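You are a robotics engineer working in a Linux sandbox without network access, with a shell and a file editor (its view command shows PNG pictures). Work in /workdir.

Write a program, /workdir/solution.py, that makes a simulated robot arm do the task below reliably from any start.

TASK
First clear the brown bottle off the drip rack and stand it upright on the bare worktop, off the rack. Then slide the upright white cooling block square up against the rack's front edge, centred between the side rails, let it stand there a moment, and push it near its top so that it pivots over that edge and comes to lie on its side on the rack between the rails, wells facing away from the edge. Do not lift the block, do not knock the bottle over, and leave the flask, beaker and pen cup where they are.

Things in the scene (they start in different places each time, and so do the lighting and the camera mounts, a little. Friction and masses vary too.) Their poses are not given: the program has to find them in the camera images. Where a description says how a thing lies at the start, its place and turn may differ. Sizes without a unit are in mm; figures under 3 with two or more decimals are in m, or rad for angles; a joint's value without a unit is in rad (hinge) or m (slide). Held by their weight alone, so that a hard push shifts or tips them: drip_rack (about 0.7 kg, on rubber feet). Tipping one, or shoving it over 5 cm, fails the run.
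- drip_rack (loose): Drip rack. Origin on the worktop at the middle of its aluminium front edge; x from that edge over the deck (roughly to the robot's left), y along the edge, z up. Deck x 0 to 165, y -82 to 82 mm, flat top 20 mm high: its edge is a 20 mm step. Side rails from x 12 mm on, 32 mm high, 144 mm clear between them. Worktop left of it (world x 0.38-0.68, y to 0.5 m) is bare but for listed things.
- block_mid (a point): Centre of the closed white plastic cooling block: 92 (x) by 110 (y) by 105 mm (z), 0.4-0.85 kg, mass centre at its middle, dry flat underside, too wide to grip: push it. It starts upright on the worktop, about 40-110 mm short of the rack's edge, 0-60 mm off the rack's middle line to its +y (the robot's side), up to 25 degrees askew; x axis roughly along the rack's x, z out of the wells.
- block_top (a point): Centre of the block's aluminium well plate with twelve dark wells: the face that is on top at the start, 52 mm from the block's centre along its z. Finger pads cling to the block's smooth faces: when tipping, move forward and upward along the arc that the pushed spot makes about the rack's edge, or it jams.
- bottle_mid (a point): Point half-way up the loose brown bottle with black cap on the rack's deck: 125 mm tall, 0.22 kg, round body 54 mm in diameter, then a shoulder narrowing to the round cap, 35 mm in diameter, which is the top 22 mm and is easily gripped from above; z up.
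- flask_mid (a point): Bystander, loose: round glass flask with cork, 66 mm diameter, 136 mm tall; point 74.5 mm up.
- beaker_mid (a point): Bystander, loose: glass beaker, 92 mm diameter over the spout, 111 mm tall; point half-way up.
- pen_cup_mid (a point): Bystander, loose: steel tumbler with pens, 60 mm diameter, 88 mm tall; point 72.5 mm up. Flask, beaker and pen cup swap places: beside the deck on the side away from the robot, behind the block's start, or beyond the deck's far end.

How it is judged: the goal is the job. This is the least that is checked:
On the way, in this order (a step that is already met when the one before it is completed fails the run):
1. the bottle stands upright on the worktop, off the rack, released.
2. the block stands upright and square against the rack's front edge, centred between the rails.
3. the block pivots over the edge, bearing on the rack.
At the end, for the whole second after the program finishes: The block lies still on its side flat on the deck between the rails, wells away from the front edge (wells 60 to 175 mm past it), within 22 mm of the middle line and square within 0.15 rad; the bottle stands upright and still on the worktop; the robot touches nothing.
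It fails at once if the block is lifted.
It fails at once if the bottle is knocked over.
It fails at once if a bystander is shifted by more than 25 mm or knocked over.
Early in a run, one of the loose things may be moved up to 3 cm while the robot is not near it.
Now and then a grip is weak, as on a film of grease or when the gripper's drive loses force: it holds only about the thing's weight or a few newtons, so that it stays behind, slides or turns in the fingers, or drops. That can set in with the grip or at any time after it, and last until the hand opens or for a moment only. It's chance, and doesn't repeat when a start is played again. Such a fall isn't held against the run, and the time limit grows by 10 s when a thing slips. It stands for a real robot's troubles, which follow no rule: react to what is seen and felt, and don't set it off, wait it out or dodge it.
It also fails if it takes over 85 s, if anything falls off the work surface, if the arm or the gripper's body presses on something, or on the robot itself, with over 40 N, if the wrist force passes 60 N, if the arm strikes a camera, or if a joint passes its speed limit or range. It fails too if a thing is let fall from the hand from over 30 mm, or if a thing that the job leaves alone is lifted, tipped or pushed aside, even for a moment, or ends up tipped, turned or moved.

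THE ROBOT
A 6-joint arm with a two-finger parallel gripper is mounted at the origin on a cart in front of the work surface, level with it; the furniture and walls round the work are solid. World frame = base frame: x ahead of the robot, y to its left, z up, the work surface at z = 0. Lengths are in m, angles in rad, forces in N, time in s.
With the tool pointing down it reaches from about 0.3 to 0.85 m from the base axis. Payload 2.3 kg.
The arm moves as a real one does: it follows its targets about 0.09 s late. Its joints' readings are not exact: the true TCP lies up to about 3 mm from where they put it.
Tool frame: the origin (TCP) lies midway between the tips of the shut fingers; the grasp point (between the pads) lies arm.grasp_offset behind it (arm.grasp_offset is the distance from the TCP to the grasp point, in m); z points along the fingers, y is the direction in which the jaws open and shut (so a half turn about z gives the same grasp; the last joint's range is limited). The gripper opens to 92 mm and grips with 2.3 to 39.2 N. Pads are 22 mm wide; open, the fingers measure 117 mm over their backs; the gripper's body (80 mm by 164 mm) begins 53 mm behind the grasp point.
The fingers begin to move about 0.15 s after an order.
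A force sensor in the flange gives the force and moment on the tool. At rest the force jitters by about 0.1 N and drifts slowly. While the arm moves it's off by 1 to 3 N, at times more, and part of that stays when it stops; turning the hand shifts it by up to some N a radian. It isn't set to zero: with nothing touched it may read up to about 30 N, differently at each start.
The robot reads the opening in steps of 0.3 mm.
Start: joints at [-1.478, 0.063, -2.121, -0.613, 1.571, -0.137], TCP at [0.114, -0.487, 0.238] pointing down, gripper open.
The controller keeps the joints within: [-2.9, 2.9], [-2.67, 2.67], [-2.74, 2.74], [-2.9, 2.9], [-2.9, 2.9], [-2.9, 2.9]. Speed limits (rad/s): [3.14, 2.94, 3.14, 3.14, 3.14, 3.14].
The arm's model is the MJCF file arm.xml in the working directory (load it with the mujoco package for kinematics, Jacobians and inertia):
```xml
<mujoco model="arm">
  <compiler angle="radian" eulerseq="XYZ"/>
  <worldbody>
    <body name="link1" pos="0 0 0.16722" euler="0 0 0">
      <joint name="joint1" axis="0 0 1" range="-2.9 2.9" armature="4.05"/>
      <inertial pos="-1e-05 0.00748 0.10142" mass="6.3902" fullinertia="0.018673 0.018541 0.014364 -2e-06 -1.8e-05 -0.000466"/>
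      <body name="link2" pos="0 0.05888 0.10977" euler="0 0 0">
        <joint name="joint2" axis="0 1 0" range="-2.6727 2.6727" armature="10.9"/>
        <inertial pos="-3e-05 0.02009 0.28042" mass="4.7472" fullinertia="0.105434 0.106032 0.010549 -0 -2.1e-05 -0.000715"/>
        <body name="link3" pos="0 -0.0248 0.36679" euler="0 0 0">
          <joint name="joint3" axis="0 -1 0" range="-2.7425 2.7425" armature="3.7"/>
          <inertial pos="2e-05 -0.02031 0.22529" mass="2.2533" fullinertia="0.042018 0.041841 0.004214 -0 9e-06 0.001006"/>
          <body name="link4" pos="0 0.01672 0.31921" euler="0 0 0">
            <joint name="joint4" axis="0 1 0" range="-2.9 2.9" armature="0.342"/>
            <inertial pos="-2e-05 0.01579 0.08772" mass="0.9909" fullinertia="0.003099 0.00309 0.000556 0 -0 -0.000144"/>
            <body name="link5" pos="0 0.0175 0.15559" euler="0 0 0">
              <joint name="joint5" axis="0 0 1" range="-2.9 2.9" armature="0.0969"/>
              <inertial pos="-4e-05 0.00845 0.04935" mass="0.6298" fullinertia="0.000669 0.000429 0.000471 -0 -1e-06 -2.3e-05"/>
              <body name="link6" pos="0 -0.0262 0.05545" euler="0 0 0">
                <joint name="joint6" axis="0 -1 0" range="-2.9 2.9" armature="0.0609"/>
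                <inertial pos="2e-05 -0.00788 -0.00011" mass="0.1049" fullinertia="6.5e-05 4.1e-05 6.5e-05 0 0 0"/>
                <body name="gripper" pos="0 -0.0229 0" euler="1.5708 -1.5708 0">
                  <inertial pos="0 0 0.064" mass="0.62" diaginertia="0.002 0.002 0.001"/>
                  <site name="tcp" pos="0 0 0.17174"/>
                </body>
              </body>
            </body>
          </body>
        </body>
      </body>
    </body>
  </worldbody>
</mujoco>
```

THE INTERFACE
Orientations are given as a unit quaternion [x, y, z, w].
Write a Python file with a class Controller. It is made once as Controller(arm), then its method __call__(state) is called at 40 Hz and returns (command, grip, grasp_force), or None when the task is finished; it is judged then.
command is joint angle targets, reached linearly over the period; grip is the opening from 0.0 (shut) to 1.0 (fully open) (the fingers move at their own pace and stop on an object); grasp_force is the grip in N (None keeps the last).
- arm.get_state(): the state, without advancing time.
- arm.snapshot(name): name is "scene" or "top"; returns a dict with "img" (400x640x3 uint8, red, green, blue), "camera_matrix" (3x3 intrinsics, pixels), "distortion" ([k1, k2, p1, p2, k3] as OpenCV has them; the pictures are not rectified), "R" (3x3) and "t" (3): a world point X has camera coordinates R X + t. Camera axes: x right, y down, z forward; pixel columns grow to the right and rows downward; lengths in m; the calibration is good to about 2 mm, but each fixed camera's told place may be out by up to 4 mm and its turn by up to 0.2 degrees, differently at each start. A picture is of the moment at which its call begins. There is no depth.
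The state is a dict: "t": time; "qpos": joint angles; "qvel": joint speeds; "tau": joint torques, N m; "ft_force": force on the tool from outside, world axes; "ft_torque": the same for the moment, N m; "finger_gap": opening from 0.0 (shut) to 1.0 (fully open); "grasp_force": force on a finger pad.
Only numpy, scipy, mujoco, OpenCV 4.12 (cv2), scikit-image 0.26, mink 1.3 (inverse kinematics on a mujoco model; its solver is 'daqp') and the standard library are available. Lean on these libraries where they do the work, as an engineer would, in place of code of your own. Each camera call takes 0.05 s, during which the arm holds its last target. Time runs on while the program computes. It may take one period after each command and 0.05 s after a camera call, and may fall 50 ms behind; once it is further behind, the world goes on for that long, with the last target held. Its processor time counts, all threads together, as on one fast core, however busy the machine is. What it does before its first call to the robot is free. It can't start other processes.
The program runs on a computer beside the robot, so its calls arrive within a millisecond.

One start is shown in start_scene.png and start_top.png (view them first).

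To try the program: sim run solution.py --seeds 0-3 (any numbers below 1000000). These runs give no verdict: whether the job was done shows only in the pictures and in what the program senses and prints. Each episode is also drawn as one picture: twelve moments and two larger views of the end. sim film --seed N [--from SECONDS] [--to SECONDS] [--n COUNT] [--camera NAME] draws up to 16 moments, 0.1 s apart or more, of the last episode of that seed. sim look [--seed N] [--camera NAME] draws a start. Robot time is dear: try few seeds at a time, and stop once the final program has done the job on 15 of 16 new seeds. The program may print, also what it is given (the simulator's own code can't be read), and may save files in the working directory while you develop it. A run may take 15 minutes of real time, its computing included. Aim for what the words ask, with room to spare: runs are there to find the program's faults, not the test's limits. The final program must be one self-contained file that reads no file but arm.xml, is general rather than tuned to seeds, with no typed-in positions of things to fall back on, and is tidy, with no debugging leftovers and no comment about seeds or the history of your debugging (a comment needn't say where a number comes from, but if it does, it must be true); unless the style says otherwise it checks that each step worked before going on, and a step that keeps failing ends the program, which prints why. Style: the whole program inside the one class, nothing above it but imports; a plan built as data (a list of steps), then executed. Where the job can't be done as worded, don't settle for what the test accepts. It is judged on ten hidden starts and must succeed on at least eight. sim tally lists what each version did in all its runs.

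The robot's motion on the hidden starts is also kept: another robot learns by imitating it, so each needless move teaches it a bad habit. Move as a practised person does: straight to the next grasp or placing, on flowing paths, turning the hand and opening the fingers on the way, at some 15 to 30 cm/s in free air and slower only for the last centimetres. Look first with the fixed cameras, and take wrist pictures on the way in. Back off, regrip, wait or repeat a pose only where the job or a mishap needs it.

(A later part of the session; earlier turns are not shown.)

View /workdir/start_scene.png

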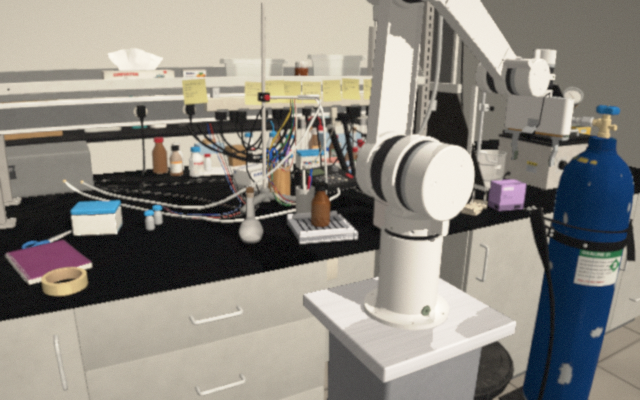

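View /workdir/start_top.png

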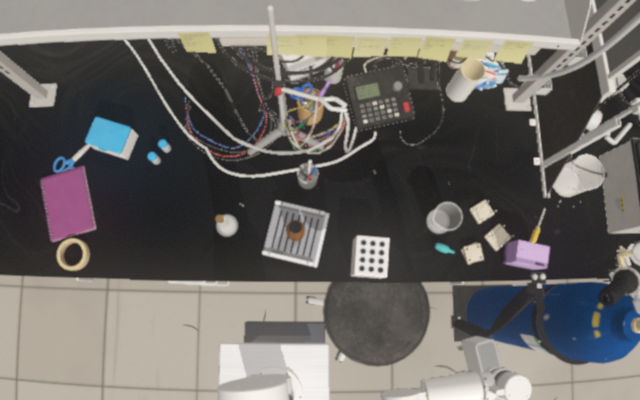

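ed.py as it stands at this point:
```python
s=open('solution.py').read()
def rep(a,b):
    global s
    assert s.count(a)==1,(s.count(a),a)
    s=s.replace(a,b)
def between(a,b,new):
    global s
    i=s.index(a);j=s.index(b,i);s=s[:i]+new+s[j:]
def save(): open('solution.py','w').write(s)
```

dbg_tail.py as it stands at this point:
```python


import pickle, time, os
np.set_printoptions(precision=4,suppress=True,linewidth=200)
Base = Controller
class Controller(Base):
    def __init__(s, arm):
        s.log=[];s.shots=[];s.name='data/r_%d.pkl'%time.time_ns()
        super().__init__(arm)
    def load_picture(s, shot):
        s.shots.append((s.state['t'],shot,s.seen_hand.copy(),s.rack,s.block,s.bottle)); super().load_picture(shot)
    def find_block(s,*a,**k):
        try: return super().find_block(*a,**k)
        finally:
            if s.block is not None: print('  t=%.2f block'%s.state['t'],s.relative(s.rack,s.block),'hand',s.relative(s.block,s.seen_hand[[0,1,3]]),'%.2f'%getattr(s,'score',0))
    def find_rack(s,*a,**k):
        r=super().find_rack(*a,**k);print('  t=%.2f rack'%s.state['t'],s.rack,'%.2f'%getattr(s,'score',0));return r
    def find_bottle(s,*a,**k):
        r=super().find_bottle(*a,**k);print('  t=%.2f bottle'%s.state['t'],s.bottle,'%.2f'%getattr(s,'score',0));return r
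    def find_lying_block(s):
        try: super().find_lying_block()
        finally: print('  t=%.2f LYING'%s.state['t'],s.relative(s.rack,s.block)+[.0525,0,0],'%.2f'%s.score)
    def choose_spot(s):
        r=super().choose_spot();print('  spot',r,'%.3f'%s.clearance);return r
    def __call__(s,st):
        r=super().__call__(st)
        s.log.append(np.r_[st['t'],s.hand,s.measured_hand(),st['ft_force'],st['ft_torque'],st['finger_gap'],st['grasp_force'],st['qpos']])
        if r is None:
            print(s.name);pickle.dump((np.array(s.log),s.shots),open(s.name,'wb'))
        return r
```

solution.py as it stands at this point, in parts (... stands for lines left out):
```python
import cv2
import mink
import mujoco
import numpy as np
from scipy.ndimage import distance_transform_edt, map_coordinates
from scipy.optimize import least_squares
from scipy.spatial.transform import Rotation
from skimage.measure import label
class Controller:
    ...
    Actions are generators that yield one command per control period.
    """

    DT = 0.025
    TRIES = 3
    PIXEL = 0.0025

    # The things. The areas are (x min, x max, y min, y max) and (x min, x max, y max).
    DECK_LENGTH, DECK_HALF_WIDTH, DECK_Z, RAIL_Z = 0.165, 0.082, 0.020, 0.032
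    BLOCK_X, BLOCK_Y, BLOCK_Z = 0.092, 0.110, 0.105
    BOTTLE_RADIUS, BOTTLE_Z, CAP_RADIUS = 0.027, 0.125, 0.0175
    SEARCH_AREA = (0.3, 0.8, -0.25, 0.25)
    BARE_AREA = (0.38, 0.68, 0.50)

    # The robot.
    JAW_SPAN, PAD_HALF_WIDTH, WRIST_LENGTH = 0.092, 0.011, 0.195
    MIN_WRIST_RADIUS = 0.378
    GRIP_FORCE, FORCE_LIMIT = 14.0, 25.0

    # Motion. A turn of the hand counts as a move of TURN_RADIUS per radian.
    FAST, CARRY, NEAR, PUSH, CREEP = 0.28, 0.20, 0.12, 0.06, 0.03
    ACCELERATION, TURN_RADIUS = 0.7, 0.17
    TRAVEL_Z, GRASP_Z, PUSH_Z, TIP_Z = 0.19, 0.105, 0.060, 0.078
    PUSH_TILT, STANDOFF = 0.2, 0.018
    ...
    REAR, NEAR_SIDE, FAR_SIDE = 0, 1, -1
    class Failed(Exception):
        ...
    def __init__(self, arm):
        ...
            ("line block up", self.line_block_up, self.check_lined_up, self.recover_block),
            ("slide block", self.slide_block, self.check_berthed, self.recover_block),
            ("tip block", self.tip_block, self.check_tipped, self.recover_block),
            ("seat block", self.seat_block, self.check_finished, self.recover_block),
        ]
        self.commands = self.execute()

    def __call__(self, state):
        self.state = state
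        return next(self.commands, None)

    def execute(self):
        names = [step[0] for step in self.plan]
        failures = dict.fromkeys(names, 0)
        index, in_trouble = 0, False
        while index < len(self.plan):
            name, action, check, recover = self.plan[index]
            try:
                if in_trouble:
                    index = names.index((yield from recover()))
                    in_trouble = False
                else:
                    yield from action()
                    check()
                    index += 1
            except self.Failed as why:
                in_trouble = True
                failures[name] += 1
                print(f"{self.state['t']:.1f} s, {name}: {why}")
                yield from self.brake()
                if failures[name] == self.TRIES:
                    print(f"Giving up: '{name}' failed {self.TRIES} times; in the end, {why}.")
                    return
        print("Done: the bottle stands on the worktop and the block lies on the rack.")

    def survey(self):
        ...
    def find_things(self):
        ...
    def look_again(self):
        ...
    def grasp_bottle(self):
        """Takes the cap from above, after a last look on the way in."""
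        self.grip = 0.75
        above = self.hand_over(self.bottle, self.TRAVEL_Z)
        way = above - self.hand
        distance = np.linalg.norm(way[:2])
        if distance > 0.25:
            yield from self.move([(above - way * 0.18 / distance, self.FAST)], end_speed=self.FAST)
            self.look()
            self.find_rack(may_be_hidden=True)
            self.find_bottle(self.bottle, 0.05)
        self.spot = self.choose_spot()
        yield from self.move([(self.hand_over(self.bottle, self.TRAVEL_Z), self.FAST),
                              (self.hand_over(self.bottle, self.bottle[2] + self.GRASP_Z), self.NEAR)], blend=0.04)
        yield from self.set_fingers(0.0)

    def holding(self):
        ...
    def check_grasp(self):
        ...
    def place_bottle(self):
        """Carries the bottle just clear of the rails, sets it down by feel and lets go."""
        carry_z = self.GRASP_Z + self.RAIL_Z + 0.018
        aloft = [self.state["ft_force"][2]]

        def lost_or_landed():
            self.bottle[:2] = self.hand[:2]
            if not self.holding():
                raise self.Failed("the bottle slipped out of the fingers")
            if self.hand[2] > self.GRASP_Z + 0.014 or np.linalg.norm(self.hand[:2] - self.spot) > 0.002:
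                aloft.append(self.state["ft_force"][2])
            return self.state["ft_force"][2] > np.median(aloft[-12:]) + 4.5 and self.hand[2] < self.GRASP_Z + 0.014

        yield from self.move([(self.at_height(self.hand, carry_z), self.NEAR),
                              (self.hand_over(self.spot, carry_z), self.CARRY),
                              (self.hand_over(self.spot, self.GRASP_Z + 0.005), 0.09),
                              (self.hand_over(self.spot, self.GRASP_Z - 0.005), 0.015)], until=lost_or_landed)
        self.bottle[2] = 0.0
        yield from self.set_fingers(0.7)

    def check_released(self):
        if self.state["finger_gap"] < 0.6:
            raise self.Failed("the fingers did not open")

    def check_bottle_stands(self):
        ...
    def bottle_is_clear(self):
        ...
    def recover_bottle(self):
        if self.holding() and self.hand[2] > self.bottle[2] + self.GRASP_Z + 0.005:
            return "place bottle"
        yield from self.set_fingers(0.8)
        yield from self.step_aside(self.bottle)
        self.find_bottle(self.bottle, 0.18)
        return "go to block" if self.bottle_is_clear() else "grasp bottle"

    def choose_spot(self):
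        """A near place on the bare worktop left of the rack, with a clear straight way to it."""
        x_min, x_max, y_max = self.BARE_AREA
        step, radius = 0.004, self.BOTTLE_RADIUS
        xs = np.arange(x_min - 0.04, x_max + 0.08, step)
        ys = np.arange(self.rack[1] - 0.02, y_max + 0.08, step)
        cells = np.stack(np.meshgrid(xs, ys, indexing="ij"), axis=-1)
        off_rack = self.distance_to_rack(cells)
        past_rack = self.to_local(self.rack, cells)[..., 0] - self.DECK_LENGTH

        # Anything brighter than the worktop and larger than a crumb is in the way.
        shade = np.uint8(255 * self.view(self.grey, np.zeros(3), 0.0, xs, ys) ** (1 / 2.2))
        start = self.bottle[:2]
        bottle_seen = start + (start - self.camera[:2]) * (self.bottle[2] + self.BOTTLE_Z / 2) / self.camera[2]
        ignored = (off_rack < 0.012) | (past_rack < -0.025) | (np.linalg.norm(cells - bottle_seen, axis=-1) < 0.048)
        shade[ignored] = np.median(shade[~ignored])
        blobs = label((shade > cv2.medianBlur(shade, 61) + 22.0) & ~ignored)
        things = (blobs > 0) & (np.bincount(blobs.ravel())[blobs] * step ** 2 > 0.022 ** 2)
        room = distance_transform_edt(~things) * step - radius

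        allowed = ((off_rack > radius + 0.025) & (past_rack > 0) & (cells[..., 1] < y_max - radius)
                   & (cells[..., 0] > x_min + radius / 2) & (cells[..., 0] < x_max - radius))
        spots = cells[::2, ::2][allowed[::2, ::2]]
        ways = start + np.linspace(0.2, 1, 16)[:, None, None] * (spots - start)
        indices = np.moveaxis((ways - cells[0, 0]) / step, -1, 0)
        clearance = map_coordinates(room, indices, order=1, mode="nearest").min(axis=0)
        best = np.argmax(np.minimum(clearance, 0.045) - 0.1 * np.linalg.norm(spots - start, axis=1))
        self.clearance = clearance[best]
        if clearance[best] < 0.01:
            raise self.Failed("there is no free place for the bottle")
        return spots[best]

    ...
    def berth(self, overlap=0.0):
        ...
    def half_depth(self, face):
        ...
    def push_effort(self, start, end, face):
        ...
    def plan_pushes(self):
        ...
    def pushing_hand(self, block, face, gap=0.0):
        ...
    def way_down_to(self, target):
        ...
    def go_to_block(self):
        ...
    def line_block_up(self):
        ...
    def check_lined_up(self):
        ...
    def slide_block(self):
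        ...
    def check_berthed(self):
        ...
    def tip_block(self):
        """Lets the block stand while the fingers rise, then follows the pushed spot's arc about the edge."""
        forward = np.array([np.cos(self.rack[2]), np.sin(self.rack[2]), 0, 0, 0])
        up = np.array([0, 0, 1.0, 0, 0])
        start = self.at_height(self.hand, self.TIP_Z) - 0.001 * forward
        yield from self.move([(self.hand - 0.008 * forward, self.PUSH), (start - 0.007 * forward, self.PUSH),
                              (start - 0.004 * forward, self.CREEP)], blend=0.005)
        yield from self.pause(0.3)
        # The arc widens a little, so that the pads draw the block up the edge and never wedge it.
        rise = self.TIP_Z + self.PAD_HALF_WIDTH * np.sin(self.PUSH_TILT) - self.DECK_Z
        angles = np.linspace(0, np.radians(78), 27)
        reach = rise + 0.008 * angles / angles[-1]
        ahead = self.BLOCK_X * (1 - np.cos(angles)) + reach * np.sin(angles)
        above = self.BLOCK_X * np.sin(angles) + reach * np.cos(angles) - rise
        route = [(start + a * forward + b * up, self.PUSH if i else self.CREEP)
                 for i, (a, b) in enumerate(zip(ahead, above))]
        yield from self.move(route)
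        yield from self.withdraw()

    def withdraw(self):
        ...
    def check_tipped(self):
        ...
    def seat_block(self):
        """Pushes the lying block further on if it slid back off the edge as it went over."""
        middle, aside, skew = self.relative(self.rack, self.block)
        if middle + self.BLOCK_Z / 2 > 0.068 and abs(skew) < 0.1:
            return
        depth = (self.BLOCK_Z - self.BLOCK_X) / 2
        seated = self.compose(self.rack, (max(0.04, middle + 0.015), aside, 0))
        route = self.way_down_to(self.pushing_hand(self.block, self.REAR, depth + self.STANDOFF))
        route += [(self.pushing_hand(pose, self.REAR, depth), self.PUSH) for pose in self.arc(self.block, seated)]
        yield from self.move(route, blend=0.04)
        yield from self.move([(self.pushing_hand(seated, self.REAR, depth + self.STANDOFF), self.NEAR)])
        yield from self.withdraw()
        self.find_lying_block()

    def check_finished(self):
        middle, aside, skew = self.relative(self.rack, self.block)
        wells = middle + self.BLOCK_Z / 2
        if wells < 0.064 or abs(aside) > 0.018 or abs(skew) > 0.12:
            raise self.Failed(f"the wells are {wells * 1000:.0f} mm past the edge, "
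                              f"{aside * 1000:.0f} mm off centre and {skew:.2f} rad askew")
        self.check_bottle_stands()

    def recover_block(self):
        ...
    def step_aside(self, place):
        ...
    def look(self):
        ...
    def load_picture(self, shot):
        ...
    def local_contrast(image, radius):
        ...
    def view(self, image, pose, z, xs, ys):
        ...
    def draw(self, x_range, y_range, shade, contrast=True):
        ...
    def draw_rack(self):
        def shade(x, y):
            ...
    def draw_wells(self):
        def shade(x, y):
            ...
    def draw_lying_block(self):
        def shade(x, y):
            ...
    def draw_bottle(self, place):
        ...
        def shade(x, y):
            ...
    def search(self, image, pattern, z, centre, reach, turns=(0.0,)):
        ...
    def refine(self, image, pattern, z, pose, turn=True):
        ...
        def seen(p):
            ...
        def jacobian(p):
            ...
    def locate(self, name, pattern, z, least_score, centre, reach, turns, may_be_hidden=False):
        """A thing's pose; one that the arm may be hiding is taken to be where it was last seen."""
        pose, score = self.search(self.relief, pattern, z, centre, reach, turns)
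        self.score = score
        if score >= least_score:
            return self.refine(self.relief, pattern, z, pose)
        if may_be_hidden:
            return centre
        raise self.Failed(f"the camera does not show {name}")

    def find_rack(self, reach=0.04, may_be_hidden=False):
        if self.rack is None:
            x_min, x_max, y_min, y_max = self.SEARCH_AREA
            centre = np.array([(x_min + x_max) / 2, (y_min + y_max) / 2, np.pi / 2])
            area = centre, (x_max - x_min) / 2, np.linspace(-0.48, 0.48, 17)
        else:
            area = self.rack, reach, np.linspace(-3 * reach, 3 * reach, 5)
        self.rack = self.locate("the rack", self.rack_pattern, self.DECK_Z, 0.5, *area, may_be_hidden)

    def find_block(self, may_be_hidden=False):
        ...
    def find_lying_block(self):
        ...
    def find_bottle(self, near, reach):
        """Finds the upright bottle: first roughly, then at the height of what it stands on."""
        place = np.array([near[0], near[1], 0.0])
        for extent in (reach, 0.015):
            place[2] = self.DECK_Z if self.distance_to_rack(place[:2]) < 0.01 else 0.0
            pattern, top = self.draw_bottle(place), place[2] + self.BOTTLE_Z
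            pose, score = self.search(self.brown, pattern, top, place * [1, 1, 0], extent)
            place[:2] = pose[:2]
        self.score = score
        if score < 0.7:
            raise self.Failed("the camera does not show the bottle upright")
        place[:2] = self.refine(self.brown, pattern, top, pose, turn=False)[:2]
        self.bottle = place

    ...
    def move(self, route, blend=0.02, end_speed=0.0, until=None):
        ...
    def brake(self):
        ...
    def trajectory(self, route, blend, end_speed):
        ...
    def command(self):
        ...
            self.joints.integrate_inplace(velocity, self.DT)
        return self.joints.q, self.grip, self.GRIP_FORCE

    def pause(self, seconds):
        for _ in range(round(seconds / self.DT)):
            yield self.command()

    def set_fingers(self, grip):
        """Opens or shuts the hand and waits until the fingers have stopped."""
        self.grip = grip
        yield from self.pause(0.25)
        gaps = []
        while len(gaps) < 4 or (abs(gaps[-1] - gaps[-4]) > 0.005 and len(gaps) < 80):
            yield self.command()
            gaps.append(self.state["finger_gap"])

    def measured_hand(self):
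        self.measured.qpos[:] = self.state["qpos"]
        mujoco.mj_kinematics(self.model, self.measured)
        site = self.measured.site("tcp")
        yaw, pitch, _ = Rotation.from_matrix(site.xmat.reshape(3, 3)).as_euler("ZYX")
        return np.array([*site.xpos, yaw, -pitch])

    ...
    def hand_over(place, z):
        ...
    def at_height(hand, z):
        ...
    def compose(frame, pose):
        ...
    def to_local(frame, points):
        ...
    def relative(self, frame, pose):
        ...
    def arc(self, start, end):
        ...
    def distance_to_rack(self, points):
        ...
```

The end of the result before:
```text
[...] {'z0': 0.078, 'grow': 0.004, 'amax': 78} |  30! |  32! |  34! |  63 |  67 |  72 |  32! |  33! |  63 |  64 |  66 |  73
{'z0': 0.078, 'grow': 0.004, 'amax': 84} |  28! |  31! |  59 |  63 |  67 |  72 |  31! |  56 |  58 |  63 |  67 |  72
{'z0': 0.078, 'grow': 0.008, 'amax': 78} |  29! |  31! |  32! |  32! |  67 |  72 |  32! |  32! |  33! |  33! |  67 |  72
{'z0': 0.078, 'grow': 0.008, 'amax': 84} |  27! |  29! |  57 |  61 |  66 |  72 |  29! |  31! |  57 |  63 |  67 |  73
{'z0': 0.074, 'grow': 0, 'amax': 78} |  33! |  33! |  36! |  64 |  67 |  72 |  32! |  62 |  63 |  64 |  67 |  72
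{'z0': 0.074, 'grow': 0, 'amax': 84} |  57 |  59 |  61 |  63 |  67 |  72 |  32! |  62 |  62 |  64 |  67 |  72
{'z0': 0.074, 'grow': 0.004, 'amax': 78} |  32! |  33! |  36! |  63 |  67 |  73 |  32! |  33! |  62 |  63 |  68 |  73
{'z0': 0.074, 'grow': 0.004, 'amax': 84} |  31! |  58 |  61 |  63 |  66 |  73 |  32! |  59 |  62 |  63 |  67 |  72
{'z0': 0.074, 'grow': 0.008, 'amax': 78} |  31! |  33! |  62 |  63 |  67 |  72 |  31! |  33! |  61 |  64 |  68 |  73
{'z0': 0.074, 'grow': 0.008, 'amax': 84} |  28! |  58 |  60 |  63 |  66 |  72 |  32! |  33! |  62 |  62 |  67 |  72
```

```bash
cd /workdir; python - <<'E'
from ed import *
rep("np.radians(78), 27)","np.radians(83), 29)")
rep("rise + 0.008 *","rise + 0.006 *")
rep('''        yield from self.move(route)
        yield from self.withdraw()
''','''        loads = []

        def gone_over():
            """Past the top of the arc, the pads are free of the block or only hold it back."""
            loads.append(self.state["grasp_force"])
            past_top = (self.hand - start) @ forward > self.BLOCK_X + 0.015
            return past_top and (max(loads[-4:]) < 0.01 or loads[-1] > 2.5)

        yield from self.move(route, until=gone_over)
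        yield from self.withdraw()
''')
rep("> 0.068 and","> 0.065 and");rep("wells < 0.064","wells < 0.065")
rep("        self.clearance = clearance[best]\n","")
rep("        self.score = score\n        if score >=","        if score >=");rep("        self.score = score\n","")
rep('''    # The things. The areas are (x min, x max, y min, y max) and (x min, x max, y max).''','''    # The things. The bare part of the worktop is (x min, x max, y max).''')
rep("    SEARCH_AREA = (0.3, 0.8, -0.25, 0.25)\n","")
rep("    MIN_WRIST_RADIUS = 0.378\n","    MIN_REACH, MAX_REACH, MIN_WRIST_RADIUS = 0.3, 0.85, 0.378\n")
between("            x_min, x_max, y_min, y_max = self.SEARCH","        else:",'''            ahead = np.array([(self.MIN_REACH + self.MAX_REACH) / 2, 0, np.pi / 2])
            area = ahead, (self.MAX_REACH - self.MIN_REACH) / 2, np.linspace(-0.48, 0.48, 17)
''')
rep('''        yield from self.set_fingers(0.0)
''','''        self.grip = 0.0
        yield from self.wait_for(lambda: self.state["grasp_force"] > 0.9 * self.GRIP_FORCE, 0.9)
        yield from self.pause(0.05)
''')
rep('''        yield from self.set_fingers(0.7)
''','''        yield from self.let_go()

    def let_go(self):
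        self.grip = 0.75
        yield from self.wait_for(lambda: self.state["finger_gap"] > 0.58, 1.0)
''')
rep('''self.state["finger_gap"] < 0.6''','''self.state["finger_gap"] < 0.55''')
rep('''        yield from self.set_fingers(0.8)
''','''        if self.state["grasp_force"] > 0.1:
            yield from self.let_go()
        self.grip = 0.75
''')
between("    def set_fingers","    def measured_hand",'''    def wait_for(self, condition, timeout):
        for command in self.pause(timeout):
            yield command
            if condition():
                return

''')
rep('''failed {self.TRIES} times; in the end, {why}.")''','''failed {self.TRIES} times, the last because {why}.")''')
save()
t=open('dbg_tail.py').read()
t=t.replace(",'%.3f'%s.clearance","").replace("    def __call__","""    def search(s,*a,**k):
        r=super().search(*a,**k);s.score=r[1];return r
    def __call__""")
open('dbg_tail.py','w').write(t)
E
cat solution.py
```

```text
import cv2
import mink
import mujoco
import numpy as np
from scipy.ndimage import distance_transform_edt, map_coordinates
from scipy.optimize import least_squares
from scipy.spatial.transform import Rotation
from skimage.measure import label


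class Controller:
    """Clears the bottle off the drip rack, slides the block up to the rack and tips it on.

    A flat pose is (x, y, yaw). A hand pose is (x, y, z, yaw, tilt) of the TCP: the jaws
    open across the yaw direction, and tilt points the fingers forward along it.
    Actions are generators that yield one command per control period.
    """

    DT = 0.025
    TRIES = 3
    PIXEL = 0.0025

    # The things. The bare part of the worktop is (x min, x max, y max).
    DECK_LENGTH, DECK_HALF_WIDTH, DECK_Z, RAIL_Z = 0.165, 0.082, 0.020, 0.032
    BLOCK_X, BLOCK_Y, BLOCK_Z = 0.092, 0.110, 0.105
    BOTTLE_RADIUS, BOTTLE_Z, CAP_RADIUS = 0.027, 0.125, 0.0175
    BARE_AREA = (0.38, 0.68, 0.50)

    # The robot.
    JAW_SPAN, PAD_HALF_WIDTH, WRIST_LENGTH = 0.092, 0.011, 0.195
    MIN_REACH, MAX_REACH, MIN_WRIST_RADIUS = 0.3, 0.85, 0.378
    GRIP_FORCE, FORCE_LIMIT = 14.0, 25.0

    # Motion. A turn of the hand counts as a move of TURN_RADIUS per radian.
    FAST, CARRY, NEAR, PUSH, CREEP = 0.28, 0.20, 0.12, 0.06, 0.03
    ACCELERATION, TURN_RADIUS = 0.7, 0.17
    TRAVEL_Z, GRASP_Z, PUSH_Z, TIP_Z = 0.19, 0.105, 0.060, 0.078
    PUSH_TILT, STANDOFF = 0.2, 0.018

    # The faces of the block that are pushed: the sign of their normal along its y axis.
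    REAR, NEAR_SIDE, FAR_SIDE = 0, 1, -1

    class Failed(Exception):
        """A step did not work; the message says why."""

    def __init__(self, arm):
        self.arm = arm
        self.model = mujoco.MjModel.from_xml_path("arm.xml")
        self.measured = mujoco.MjData(self.model)
        self.joints = mink.Configuration(self.model)
        self.tcp_task = mink.FrameTask("tcp", "site", position_cost=1.0, orientation_cost=0.2)
        self.joint_limits = [mink.ConfigurationLimit(self.model, min_distance_from_limits=0.015)]
        self.rack_pattern = self.draw_rack()
        self.wells_pattern = self.draw_wells()
        self.lying_pattern = self.draw_lying_block()
        self.to_linear = np.float32((np.arange(256) / 255) ** 2.2)
        self.undistort = self.projection = self.camera = self.seen_hand = None
        self.grey = self.relief = self.brown = None

        # Flat poses of the rack and the block; the middle of the bottle's base; where it is to go.
        self.rack = self.block = self.bottle = self.spot = None
        # The face of the block to push first and, if it is a side, the pose to push it to.
        self.face = self.staging = None

        self.state = arm.get_state()
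        self.joints.update(self.state["qpos"])
        self.hand = self.measured_hand()
        self.velocity = np.zeros(5)
        self.speed = 0.0
        self.grip = 1.0

        # Each step: name, action, check, and the recovery that names the step to go on from.
        self.plan = [
            ("survey", self.survey, self.find_things, self.look_again),
            ("grasp bottle", self.grasp_bottle, self.check_grasp, self.recover_bottle),
            ("place bottle", self.place_bottle, self.check_released, self.recover_bottle),
            ("go to block", self.go_to_block, self.check_bottle_stands, self.recover_bottle),
            ("line block up", self.line_block_up, self.check_lined_up, self.recover_block),
            ("slide block", self.slide_block, self.check_berthed, self.recover_block),
            ("tip block", self.tip_block, self.check_tipped, self.recover_block),
            ("seat block", self.seat_block, self.check_finished, self.recover_block),
        ]
        self.commands = self.execute()

    def __call__(self, state):
        self.state = state
        return next(self.commands, None)

    def execute(self):
        names = [step[0] for step in self.plan]
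        failures = dict.fromkeys(names, 0)
        index, in_trouble = 0, False
        while index < len(self.plan):
            name, action, check, recover = self.plan[index]
            try:
                if in_trouble:
                    index = names.index((yield from recover()))
                    in_trouble = False
                else:
                    yield from action()
                    check()
                    index += 1
            except self.Failed as why:
                in_trouble = True
                failures[name] += 1
                print(f"{self.state['t']:.1f} s, {name}: {why}")
                yield from self.brake()
                if failures[name] == self.TRIES:
                    print(f"Giving up: '{name}' failed {self.TRIES} times, the last because {why}.")
                    return
        print("Done: the bottle stands on the worktop and the block lies on the rack.")

    def survey(self):
        self.look()
        yield self.command()

    def find_things(self):
        self.find_rack()
        self.find_block()
        self.find_bottle(self.compose(self.rack, (self.DECK_LENGTH / 2, 0, 0)), 0.08)

    def look_again(self):
        yield from self.pause(0.3)
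        return "survey"

    # ------------------------------------------------------------------ the bottle

    def grasp_bottle(self):
        """Takes the cap from above, after a last look on the way in."""
        self.grip = 0.75
        above = self.hand_over(self.bottle, self.TRAVEL_Z)
        way = above - self.hand
        distance = np.linalg.norm(way[:2])
        if distance > 0.25:
            yield from self.move([(above - way * 0.18 / distance, self.FAST)], end_speed=self.FAST)
            self.look()
            self.find_rack(may_be_hidden=True)
            self.find_bottle(self.bottle, 0.05)
        self.spot = self.choose_spot()
        yield from self.move([(self.hand_over(self.bottle, self.TRAVEL_Z), self.FAST),
                              (self.hand_over(self.bottle, self.bottle[2] + self.GRASP_Z), self.NEAR)], blend=0.04)
        self.grip = 0.0
        yield from self.wait_for(lambda: self.state["grasp_force"] > 0.9 * self.GRIP_FORCE, 0.9)
        yield from self.pause(0.05)

    def holding(self):
        return abs(self.state["finger_gap"] * self.JAW_SPAN - 2 * self.CAP_RADIUS) < 0.005

    def check_grasp(self):
        if not self.holding():
            raise self.Failed("the cap is not between the fingers")
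        if self.state["grasp_force"] < self.GRIP_FORCE / 2:
            raise self.Failed("the grip is weak")

    def place_bottle(self):
        """Carries the bottle just clear of the rails, sets it down by feel and lets go."""
        carry_z = self.GRASP_Z + self.RAIL_Z + 0.018
        aloft = [self.state["ft_force"][2]]

        def lost_or_landed():
            self.bottle[:2] = self.hand[:2]
            if not self.holding():
                raise self.Failed("the bottle slipped out of the fingers")
            if self.hand[2] > self.GRASP_Z + 0.014 or np.linalg.norm(self.hand[:2] - self.spot) > 0.002:
                aloft.append(self.state["ft_force"][2])
            return self.state["ft_force"][2] > np.median(aloft[-12:]) + 4.5 and self.hand[2] < self.GRASP_Z + 0.014

        yield from self.move([(self.at_height(self.hand, carry_z), self.NEAR),
                              (self.hand_over(self.spot, carry_z), self.CARRY),
                              (self.hand_over(self.spot, self.GRASP_Z + 0.005), 0.09),
                              (self.hand_over(self.spot, self.GRASP_Z - 0.005), 0.015)], until=lost_or_landed)
        self.bottle[2] = 0.0
        yield from self.let_go()

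    def let_go(self):
        self.grip = 0.75
        yield from self.wait_for(lambda: self.state["finger_gap"] > 0.58, 1.0)

    def check_released(self):
        if self.state["finger_gap"] < 0.55:
            raise self.Failed("the fingers did not open")

    def check_bottle_stands(self):
        self.find_bottle(self.bottle, 0.05)
        if not self.bottle_is_clear():
            raise self.Failed("the bottle is not clear of the rack")

    def bottle_is_clear(self):
        return self.distance_to_rack(self.bottle[:2]) > self.BOTTLE_RADIUS + 0.01

    def recover_bottle(self):
        if self.holding() and self.hand[2] > self.bottle[2] + self.GRASP_Z + 0.005:
            return "place bottle"
        if self.state["grasp_force"] > 0.1:
            yield from self.let_go()
        self.grip = 0.75
        yield from self.step_aside(self.bottle)
        self.find_bottle(self.bottle, 0.18)
        return "go to block" if self.bottle_is_clear() else "grasp bottle"

    def choose_spot(self):
        """A near place on the bare worktop left of the rack, with a clear straight way to it."""
        x_min, x_max, y_max = self.BARE_AREA
        step, radius = 0.004, self.BOTTLE_RADIUS
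        xs = np.arange(x_min - 0.04, x_max + 0.08, step)
        ys = np.arange(self.rack[1] - 0.02, y_max + 0.08, step)
        cells = np.stack(np.meshgrid(xs, ys, indexing="ij"), axis=-1)
        off_rack = self.distance_to_rack(cells)
        past_rack = self.to_local(self.rack, cells)[..., 0] - self.DECK_LENGTH

        # Anything brighter than the worktop and larger than a crumb is in the way.
        shade = np.uint8(255 * self.view(self.grey, np.zeros(3), 0.0, xs, ys) ** (1 / 2.2))
        start = self.bottle[:2]
        bottle_seen = start + (start - self.camera[:2]) * (self.bottle[2] + self.BOTTLE_Z / 2) / self.camera[2]
        ignored = (off_rack < 0.012) | (past_rack < -0.025) | (np.linalg.norm(cells - bottle_seen, axis=-1) < 0.048)
        shade[ignored] = np.median(shade[~ignored])
        blobs = label((shade > cv2.medianBlur(shade, 61) + 22.0) & ~ignored)
        things = (blobs > 0) & (np.bincount(blobs.ravel())[blobs] * step ** 2 > 0.022 ** 2)
        room = distance_transform_edt(~things) * step - radius

        allowed = ((off_rack > radius + 0.025) & (past_rack > 0) & (cells[..., 1] < y_max - radius)
                   & (cells[..., 0] > x_min + radius / 2) & (cells[..., 0] < x_max - radius))
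        spots = cells[::2, ::2][allowed[::2, ::2]]
        ways = start + np.linspace(0.2, 1, 16)[:, None, None] * (spots - start)
        indices = np.moveaxis((ways - cells[0, 0]) / step, -1, 0)
        clearance = map_coordinates(room, indices, order=1, mode="nearest").min(axis=0)
        best = np.argmax(np.minimum(clearance, 0.045) - 0.1 * np.linalg.norm(spots - start, axis=1))
        if clearance[best] < 0.01:
            raise self.Failed("there is no free place for the bottle")
        return spots[best]

    # ------------------------------------------------------------------ the block

    def berth(self, overlap=0.0):
        """The block's pose when it stands square and centred against the rack's edge."""
        return self.compose(self.rack, (overlap - self.BLOCK_X / 2, 0, 0))

    def half_depth(self, face):
        return (self.BLOCK_X if face == self.REAR else self.BLOCK_Y) / 2

    def push_effort(self, start, end, face):
        """How hard it is to steer the block from one pose to another with two fingers on a face.

        Up to 1, the pads do not slip and both stay loaded, so the block follows the hand.
        """
        pad_friction, finger_lever, friction_radius = 0.7, 0.035, 0.065
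        dx, dy, turn = np.moveaxis(end - start, -1, 0)
        heading = start[..., 2] + turn / 2 - face * np.pi / 2
        ahead = np.maximum(dx * np.cos(heading) + dy * np.sin(heading), 1e-6)
        across = dy * np.cos(heading) - dx * np.sin(heading)
        lever = (friction_radius ** 2 * turn + self.half_depth(face) * across) / ahead
        return np.maximum(np.abs(across / ahead) / pad_friction, np.abs(lever) / finger_lever)

    def plan_pushes(self):
        """The face to push first and, if it is a side, the pose in which to leave the block."""
        start, goal = self.relative(self.rack, self.block), self.relative(self.rack, self.berth())
        direct = self.push_effort(start, goal, self.REAR)
        if direct < 0.85 or (abs(start[1]) < 0.006 and abs(start[2]) < 0.1):
            return self.REAR, None
        face = self.NEAR_SIDE if start[1] > 0 else self.FAR_SIDE
        grid = np.meshgrid(start[0] + np.linspace(-0.03, 0.03, 21), np.linspace(-0.015, 0.015, 13),
                           np.linspace(-0.4, 0.4, 21))
        poses = np.stack(grid, axis=-1).reshape(-1, 3)
        nose = poses[:, 0] + (self.BLOCK_X * np.cos(poses[:, 2]) + self.BLOCK_Y * np.abs(np.sin(poses[:, 2]))) / 2
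        poses = poses[nose < -0.012]
        efforts = np.hypot(self.push_effort(start, poses, face), self.push_effort(poses, goal, self.REAR))
        if efforts.min() > direct:
            return self.REAR, None
        return face, self.compose(self.rack, poses[np.argmin(efforts)])

    def pushing_hand(self, block, face, gap=0.0):
        """The hand pose that has both fingertips this gap from a face of the block."""
        tilt = self.PUSH_TILT if face == self.REAR else 0.0
        back = self.half_depth(face) + gap + self.PAD_HALF_WIDTH
        x, y, yaw = self.compose(block + [0, 0, -face * np.pi / 2], (-back, 0, 0))
        return np.array([x, y, self.PUSH_Z, yaw, tilt])

    def way_down_to(self, target):
        """Waypoints over the things on the worktop and down to a hand pose."""
        route = [(self.at_height(target, self.TRAVEL_Z - 0.02), self.FAST), (target, self.CARRY)]
        if self.hand[2] < self.TRAVEL_Z - 0.02:
            route.insert(0, (self.at_height(self.hand, self.TRAVEL_Z), self.FAST))
        return route

    def go_to_block(self):
        """Brings the fingers down by the face to be pushed first, with a look on the way."""
        self.look()
        self.find_rack(may_be_hidden=True)
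        self.find_block(may_be_hidden=True)
        self.face, self.staging = self.plan_pushes()
        risen = self.at_height(self.hand, self.TRAVEL_Z)
        way = self.at_height(self.pushing_hand(self.block, self.face), self.TRAVEL_Z) - risen
        distance = np.linalg.norm(way[:2])
        if distance > 0.25:
            yield from self.move([(risen, self.FAST), (risen + way * 0.1 / distance, self.FAST)],
                                 blend=0.04, end_speed=self.FAST)
            self.look()
            self.find_block(may_be_hidden=True)
            self.face, self.staging = self.plan_pushes()
        self.grip = 0.8 if self.face == self.REAR else 0.65
        yield from self.move(self.way_down_to(self.pushing_hand(self.block, self.face, self.STANDOFF)), blend=0.04)
        self.look()

    def line_block_up(self):
        """If the block is too far off line, pushes it sideways and goes round the corner behind it."""
        if self.face == self.REAR:
            return
        poses = self.arc(self.block, self.staging)
        yield from self.move([(self.pushing_hand(pose, self.face), self.PUSH) for pose in poses])
        self.block = self.staging
        self.grip = 0.8
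        beside = self.pushing_hand(self.block, self.face, self.STANDOFF)
< truncated lines 313-452 >
...tort = cv2.initUndistortRectifyMap(matrix, shot["distortion"], None, matrix,
                                                         shot["img"].shape[1::-1], cv2.CV_32FC1)
        red, green, blue = cv2.split(cv2.remap(cv2.LUT(shot["img"], self.to_linear), *self.undistort, cv2.INTER_LINEAR))
        self.grey = (red + green + blue) / 3
        self.relief = self.local_contrast(self.grey, 2.0)
        white = self.grey[::4, ::4] > 0.4
        warmth = np.median(red[::4, ::4][white] / (blue[::4, ::4][white] + 1e-3))
        self.brown = np.clip((red / warmth - blue) / (red + blue + 0.1), -0.1, 0.4)
        self.projection = matrix @ np.column_stack([shot["R"], shot["t"]])
        self.camera = -shot["R"].T @ shot["t"]

    @staticmethod
    def local_contrast(image, radius):
        """Brighter or darker than the surroundings: much the same in light and in shadow."""
        around = cv2.GaussianBlur(image, (0, 0), radius)
        return np.tanh((image - around) / (around + 0.04) / 0.15)

    def view(self, image, pose, z, xs, ys):
        """The image resampled on a level grid (rows xs, columns ys) in the frame of a pose."""
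        c, s = np.cos(pose[2]), np.sin(pose[2])
        step = xs[1] - xs[0]
        x, y, _ = self.compose(pose, (xs[0], ys[0], 0))
        plane = np.array([[-s * step, c * step, x], [c * step, s * step, y], [0, 0, z], [0, 0, 1]])
        return cv2.warpPerspective(image, self.projection @ plane, (len(ys), len(xs)),
                                   flags=cv2.INTER_LINEAR | cv2.WARP_INVERSE_MAP)

    def draw(self, x_range, y_range, shade, contrast=True):
        """A pattern (xs, ys, image): shade(x, y) as blurred as the camera sees it."""
        fine, border = 5, 6
        xs, ys = (np.arange(low - border * self.PIXEL, high + border * self.PIXEL + 1e-6, self.PIXEL / fine)
                  for low, high in (x_range, y_range))
        image = cv2.GaussianBlur(np.float32(shade(xs[:, None], ys[None, :])), (0, 0), fine)
        if contrast:
            image = self.local_contrast(image, 2.3 * fine)
        inner = slice(border * fine, -border * fine, fine)
        return xs[inner], ys[inner], np.ascontiguousarray(image[inner, inner])

    def draw_rack(self):
        def shade(x, y):
            deck = (x > 0) & (x < self.DECK_LENGTH) & (abs(y) < self.DECK_HALF_WIDTH)
            frame = deck & ((x < 0.012) | (abs(y) > 0.072))
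            slots = (np.min([abs(x - at) for at in 0.028 + 0.019 * np.arange(7)], axis=0) < 0.002) & (abs(y) < 0.059)
            return 0.02 + 0.45 * (deck & ~slots) + 0.3 * frame
        return self.draw((-0.010, 0.175), (-0.0925, 0.0925), shade)

    def draw_wells(self):
        def shade(x, y):
            to_x = np.min([abs(x - at) for at in (-0.026, 0, 0.026)], axis=0)
            to_y = np.min([abs(y - at) for at in (-0.036, -0.012, 0.012, 0.036)], axis=0)
            top = (abs(x) < self.BLOCK_X / 2) & (abs(y) < self.BLOCK_Y / 2)
            return 0.04 + 0.7 * (top & (np.hypot(to_x, to_y) > 0.0075))
        return self.draw((-0.0425, 0.0425), (-0.05, 0.05), shade)

    def draw_lying_block(self):
        def shade(x, y):
            block = (abs(x) < self.BLOCK_Z / 2) & (abs(y) < self.BLOCK_Y / 2)
            return np.where(block, 0.75, np.where(x > -0.02, 0.35, 0.02))
        return self.draw((-0.06, 0.06), (-0.0625, 0.0625), shade)

    def draw_bottle(self, place):
        """The brown of a bottle standing at a place, as seen in the plane of its cap's top."""
        top = place[2] + self.BOTTLE_Z
        lean = (self.camera[:2] - place[:2]) / (self.camera[2] - top)

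        def shade(x, y):
            body = np.any([np.hypot(x - lean[0] * depth, y - lean[1] * depth)
                           < self.BOTTLE_RADIUS * (1 - depth / self.camera[2]) for depth in (0.045, 0.065)], axis=0)
            cap = np.any([np.hypot(x - lean[0] * depth, y - lean[1] * depth) < self.CAP_RADIUS
                          for depth in (0.0, 0.011, 0.022)], axis=0)
            return body & ~cap
        return self.draw((-0.045, 0.045), (-0.045, 0.045), shade, contrast=False)

    def search(self, image, pattern, z, centre, reach, turns=(0.0,)):
        """The pose near a centre pose where a pattern correlates best, and its score."""
        xs, ys, template = pattern
        wide_xs, wide_ys = (np.arange(v[0] - reach, v[-1] + reach, self.PIXEL) for v in (xs, ys))
        found = []
        for turn in turns:
            frame = centre + np.array([0, 0, turn])
            scores = cv2.matchTemplate(self.view(image, frame, z, wide_xs, wide_ys), template, cv2.TM_CCOEFF_NORMED)
            _, score, _, (column, row) = cv2.minMaxLoc(scores)
            found.append((self.compose(frame, (row * self.PIXEL - reach, column * self.PIXEL - reach, 0)), score))
        return max(found, key=lambda entry: entry[1])

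    def refine(self, image, pattern, z, pose, turn=True):
        """Sub-pixel fit of a pattern that makes light of parts hidden by other things."""
        xs, ys, template = pattern
        flat = template.ravel()

        def seen(p):
            return self.view(image, self.compose(pose, (p[0], p[1], p[2] * turn)), z, xs, ys)

        def jacobian(p):
            along_x, along_y = np.gradient(seen(p), self.PIXEL)
            about_z = (xs[:, None] * along_y - ys[None, :] * along_x) * turn
            return np.column_stack([along_x.ravel(), along_y.ravel(), about_z.ravel(), -flat, -np.ones_like(flat)])

        gain, bias = np.polyfit(flat, seen(np.zeros(3)).ravel(), 1)
        p = least_squares(lambda p: seen(p).ravel() - p[3] * flat - p[4], [0, 0, 0, gain, bias], jacobian,
                          loss="soft_l1", f_scale=0.2 * abs(gain) + 1e-6, x_scale=[0.002, 0.002, 0.04, 0.3, 0.3],
                          max_nfev=8).x
        return self.compose(pose, (p[0], p[1], p[2] * turn))

    def locate(self, name, pattern, z, least_score, centre, reach, turns, may_be_hidden=False):
        """A thing's pose; one that the arm may be hiding is taken to be where it was last seen."""
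        pose, score = self.search(self.relief, pattern, z, centre, reach, turns)
        if score >= least_score:
            return self.refine(self.relief, pattern, z, pose)
        if may_be_hidden:
            return centre
        raise self.Failed(f"the camera does not show {name}")

    def find_rack(self, reach=0.04, may_be_hidden=False):
        if self.rack is None:
            ahead = np.array([(self.MIN_REACH + self.MAX_REACH) / 2, 0, np.pi / 2])
            area = ahead, (self.MAX_REACH - self.MIN_REACH) / 2, np.linspace(-0.48, 0.48, 17)
        else:
            area = self.rack, reach, np.linspace(-3 * reach, 3 * reach, 5)
        self.rack = self.locate("the rack", self.rack_pattern, self.DECK_Z, 0.5, *area, may_be_hidden)

    def find_block(self, may_be_hidden=False):
        if self.block is None:
            area = self.berth(overlap=-0.075), 0.12, np.linspace(-0.64, 0.64, 17)
        else:
            area = self.block, 0.04, np.linspace(-0.32, 0.32, 9)
        self.block = self.locate("the block upright", self.wells_pattern, self.BLOCK_Z,
                                 0.75 if may_be_hidden else 0.6, *area, may_be_hidden)

    def find_lying_block(self):
        self.block = self.locate("the block on the deck", self.lying_pattern, self.DECK_Z + self.BLOCK_X, 0.55,
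                                 self.compose(self.rack, (0.03, 0, 0)), 0.045, np.linspace(-0.16, 0.16, 5))

    def find_bottle(self, near, reach):
        """Finds the upright bottle: first roughly, then at the height of what it stands on."""
        place = np.array([near[0], near[1], 0.0])
        for extent in (reach, 0.015):
            place[2] = self.DECK_Z if self.distance_to_rack(place[:2]) < 0.01 else 0.0
            pattern, top = self.draw_bottle(place), place[2] + self.BOTTLE_Z
            pose, score = self.search(self.brown, pattern, top, place * [1, 1, 0], extent)
            place[:2] = pose[:2]
        if score < 0.7:
            raise self.Failed("the camera does not show the bottle upright")
        place[:2] = self.refine(self.brown, pattern, top, pose, turn=False)[:2]
        self.bottle = place

    # ------------------------------------------------------------------ moving

    def move(self, route, blend=0.02, end_speed=0.0, until=None):
        """Follows (hand pose, speed) waypoints with rounded corners, or stops dead on 'until'."""
        rest_force = self.state["ft_force"].copy()
        for pose, speed in zip(*self.trajectory(route, blend, end_speed)):
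            blocked = np.linalg.norm(self.state["ft_force"] - rest_force) > self.FORCE_LIMIT
            if blocked or (until and until()):
                self.hand[:3] = self.measured_hand()[:3]
                self.velocity, self.speed = np.zeros(5), 0.0
                if blocked:
                    raise self.Failed("the hand met too much resistance")
                return
            self.velocity = (pose - self.hand) / self.DT * (speed > 0)
            self.hand, self.speed = pose, speed
            yield self.command()

    def brake(self):
        for share in (0.75, 0.5, 0.25, 0.0):
            self.hand = self.hand + share * self.velocity * self.DT
            yield self.command()
        self.velocity, self.speed = np.zeros(5), 0.0

    def trajectory(self, route, blend, end_speed):
        """Hand poses and speeds, one per period, within the speed and acceleration limits."""
        scale = np.array([1, 1, 1, self.TURN_RADIUS, self.TURN_RADIUS])
        corners, speeds = [self.hand * scale], []
        for pose, speed in route:
            if np.linalg.norm(pose * scale - corners[-1]) > 1e-4:
                corners.append(pose * scale)
                speeds.append(speed)
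        if not speeds:
            return [], []
        legs = np.diff(corners, axis=0)
        lengths = np.linalg.norm(legs, axis=1)
        cuts = np.minimum(blend, 0.45 * lengths)
        enter = corners[:-1] + legs * (cuts / lengths)[:, None]
        leave = corners[1:] - legs * (cuts / lengths)[:, None]
        enter[0], leave[-1] = corners[0], corners[-1]
        points, limits = [corners[0][None]], [[self.speed]]
        for i, speed in enumerate(speeds):
            count = 2 + int(lengths[i] / 0.002)
            points.append(np.linspace(enter[i], leave[i], count + 1)[1:])
            limits.append(np.full(count, speed))
            if i + 1 < len(speeds):
                count = 2 + int((cuts[i] + cuts[i + 1]) / 0.002)
                u = np.linspace(0, 1, count + 1)[1:, None]
                points.append((1 - u) ** 2 * leave[i] + 2 * u * (1 - u) * corners[i + 1] + u ** 2 * enter[i + 1])
                limits.append(np.linspace(speed, speeds[i + 1], count))
        points, limits = np.vstack(points), np.concatenate(limits)

        steps = np.linalg.norm(np.diff(points, axis=0), axis=1)
        along = np.concatenate([[0], np.cumsum(steps)])
        bend = np.linalg.norm(np.diff(np.diff(points, axis=0) / steps[:, None], axis=0), axis=1) / steps[1:]
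        limits[1:-1] = np.minimum(limits[1:-1], np.sqrt(self.ACCELERATION / (bend + 1e-6)))
        limits[-1] = min(limits[-1], end_speed)
        gained = 2 * self.ACCELERATION * along
        squared = np.minimum(np.minimum.accumulate(limits ** 2 - gained) + gained,
                             np.minimum.accumulate((limits ** 2 + gained)[::-1])[::-1] - gained)
        profile = np.sqrt(np.maximum(squared, 0))
        times = np.concatenate([[0], np.cumsum(2 * steps / (profile[1:] + profile[:-1]))])
        ticks = np.linspace(0, times[-1], int(np.ceil(times[-1] / self.DT)) + 1)[1:]
        poses = np.column_stack([np.interp(ticks, times, column) for column in points.T]) / scale
        return poses, np.interp(ticks, times, profile)

    def command(self):
        """Joint targets for the wanted hand pose, leaning the hand where the elbow cannot fold further."""
        position, yaw, tilt = self.hand[:3], self.hand[3], self.hand[4]
        turn = Rotation.from_euler("ZYX", [yaw, -tilt, np.pi])
        wrist = (position - turn.apply([0, 0, self.WRIST_LENGTH]))[:2]
        radius = np.linalg.norm(wrist)
        lean = max(0.0, self.MIN_WRIST_RADIUS - radius) / self.WRIST_LENGTH
        turn = Rotation.from_rotvec(np.array([-wrist[1], wrist[0], 0]) / radius * lean) * turn
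        self.tcp_task.set_target(mink.SE3.from_rotation_and_translation(mink.SO3.from_matrix(turn.as_matrix()), position))
        for _ in range(2):
            velocity = mink.solve_ik(self.joints, [self.tcp_task], self.DT, "daqp", damping=1e-6, limits=self.joint_limits)
            self.joints.integrate_inplace(velocity, self.DT)
        return self.joints.q, self.grip, self.GRIP_FORCE

    def pause(self, seconds):
        for _ in range(round(seconds / self.DT)):
            yield self.command()

    def wait_for(self, condition, timeout):
        for command in self.pause(timeout):
            yield command
            if condition():
                return

    def measured_hand(self):
        self.measured.qpos[:] = self.state["qpos"]
        mujoco.mj_kinematics(self.model, self.measured)
        site = self.measured.site("tcp")
        yaw, pitch, _ = Rotation.from_matrix(site.xmat.reshape(3, 3)).as_euler("ZYX")
        return np.array([*site.xpos, yaw, -pitch])

    # ------------------------------------------------------------------ geometry

    @staticmethod
    def hand_over(place, z):
        """The hand pointing down over a place and facing away from the base."""
        return np.array([place[0], place[1], z, np.arctan2(place[1], place[0]), 0.0])

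    @staticmethod
    def at_height(hand, z):
        return np.array([hand[0], hand[1], z, hand[3], hand[4]])

    @staticmethod
    def compose(frame, pose):
        c, s = np.cos(frame[2]), np.sin(frame[2])
        return frame + np.array([c * pose[0] - s * pose[1], s * pose[0] + c * pose[1], pose[2]])

    @staticmethod
    def to_local(frame, points):
        c, s = np.cos(frame[2]), np.sin(frame[2])
        return (points - frame[:2]) @ np.array([[c, -s], [s, c]])

    def relative(self, frame, pose):
        return np.array([*self.to_local(frame, pose[:2]), pose[2] - frame[2]])

    def arc(self, start, end):
        """Flat poses along the steady turn from one pose to another, both included."""
        x, y, turn = self.relative(start, end)
        shares = np.linspace(0, 1, 2 + int(np.hypot(x, y) / 0.005))
        chords = ((x + 1j * y) * shares * np.sinc(shares * turn / (2 * np.pi)) / np.sinc(turn / (2 * np.pi))
                  * np.exp(0.5j * turn * (shares - 1)))
        return [self.compose(start, (c.real, c.imag, s * turn)) for c, s in zip(chords, shares)]

    def distance_to_rack(self, points):
        half = np.array([self.DECK_LENGTH / 2, self.DECK_HALF_WIDTH])
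        outside = np.abs(self.to_local(self.rack, points) - [half[0], 0]) - half
        return np.linalg.norm(np.maximum(outside, 0), axis=-1)
```

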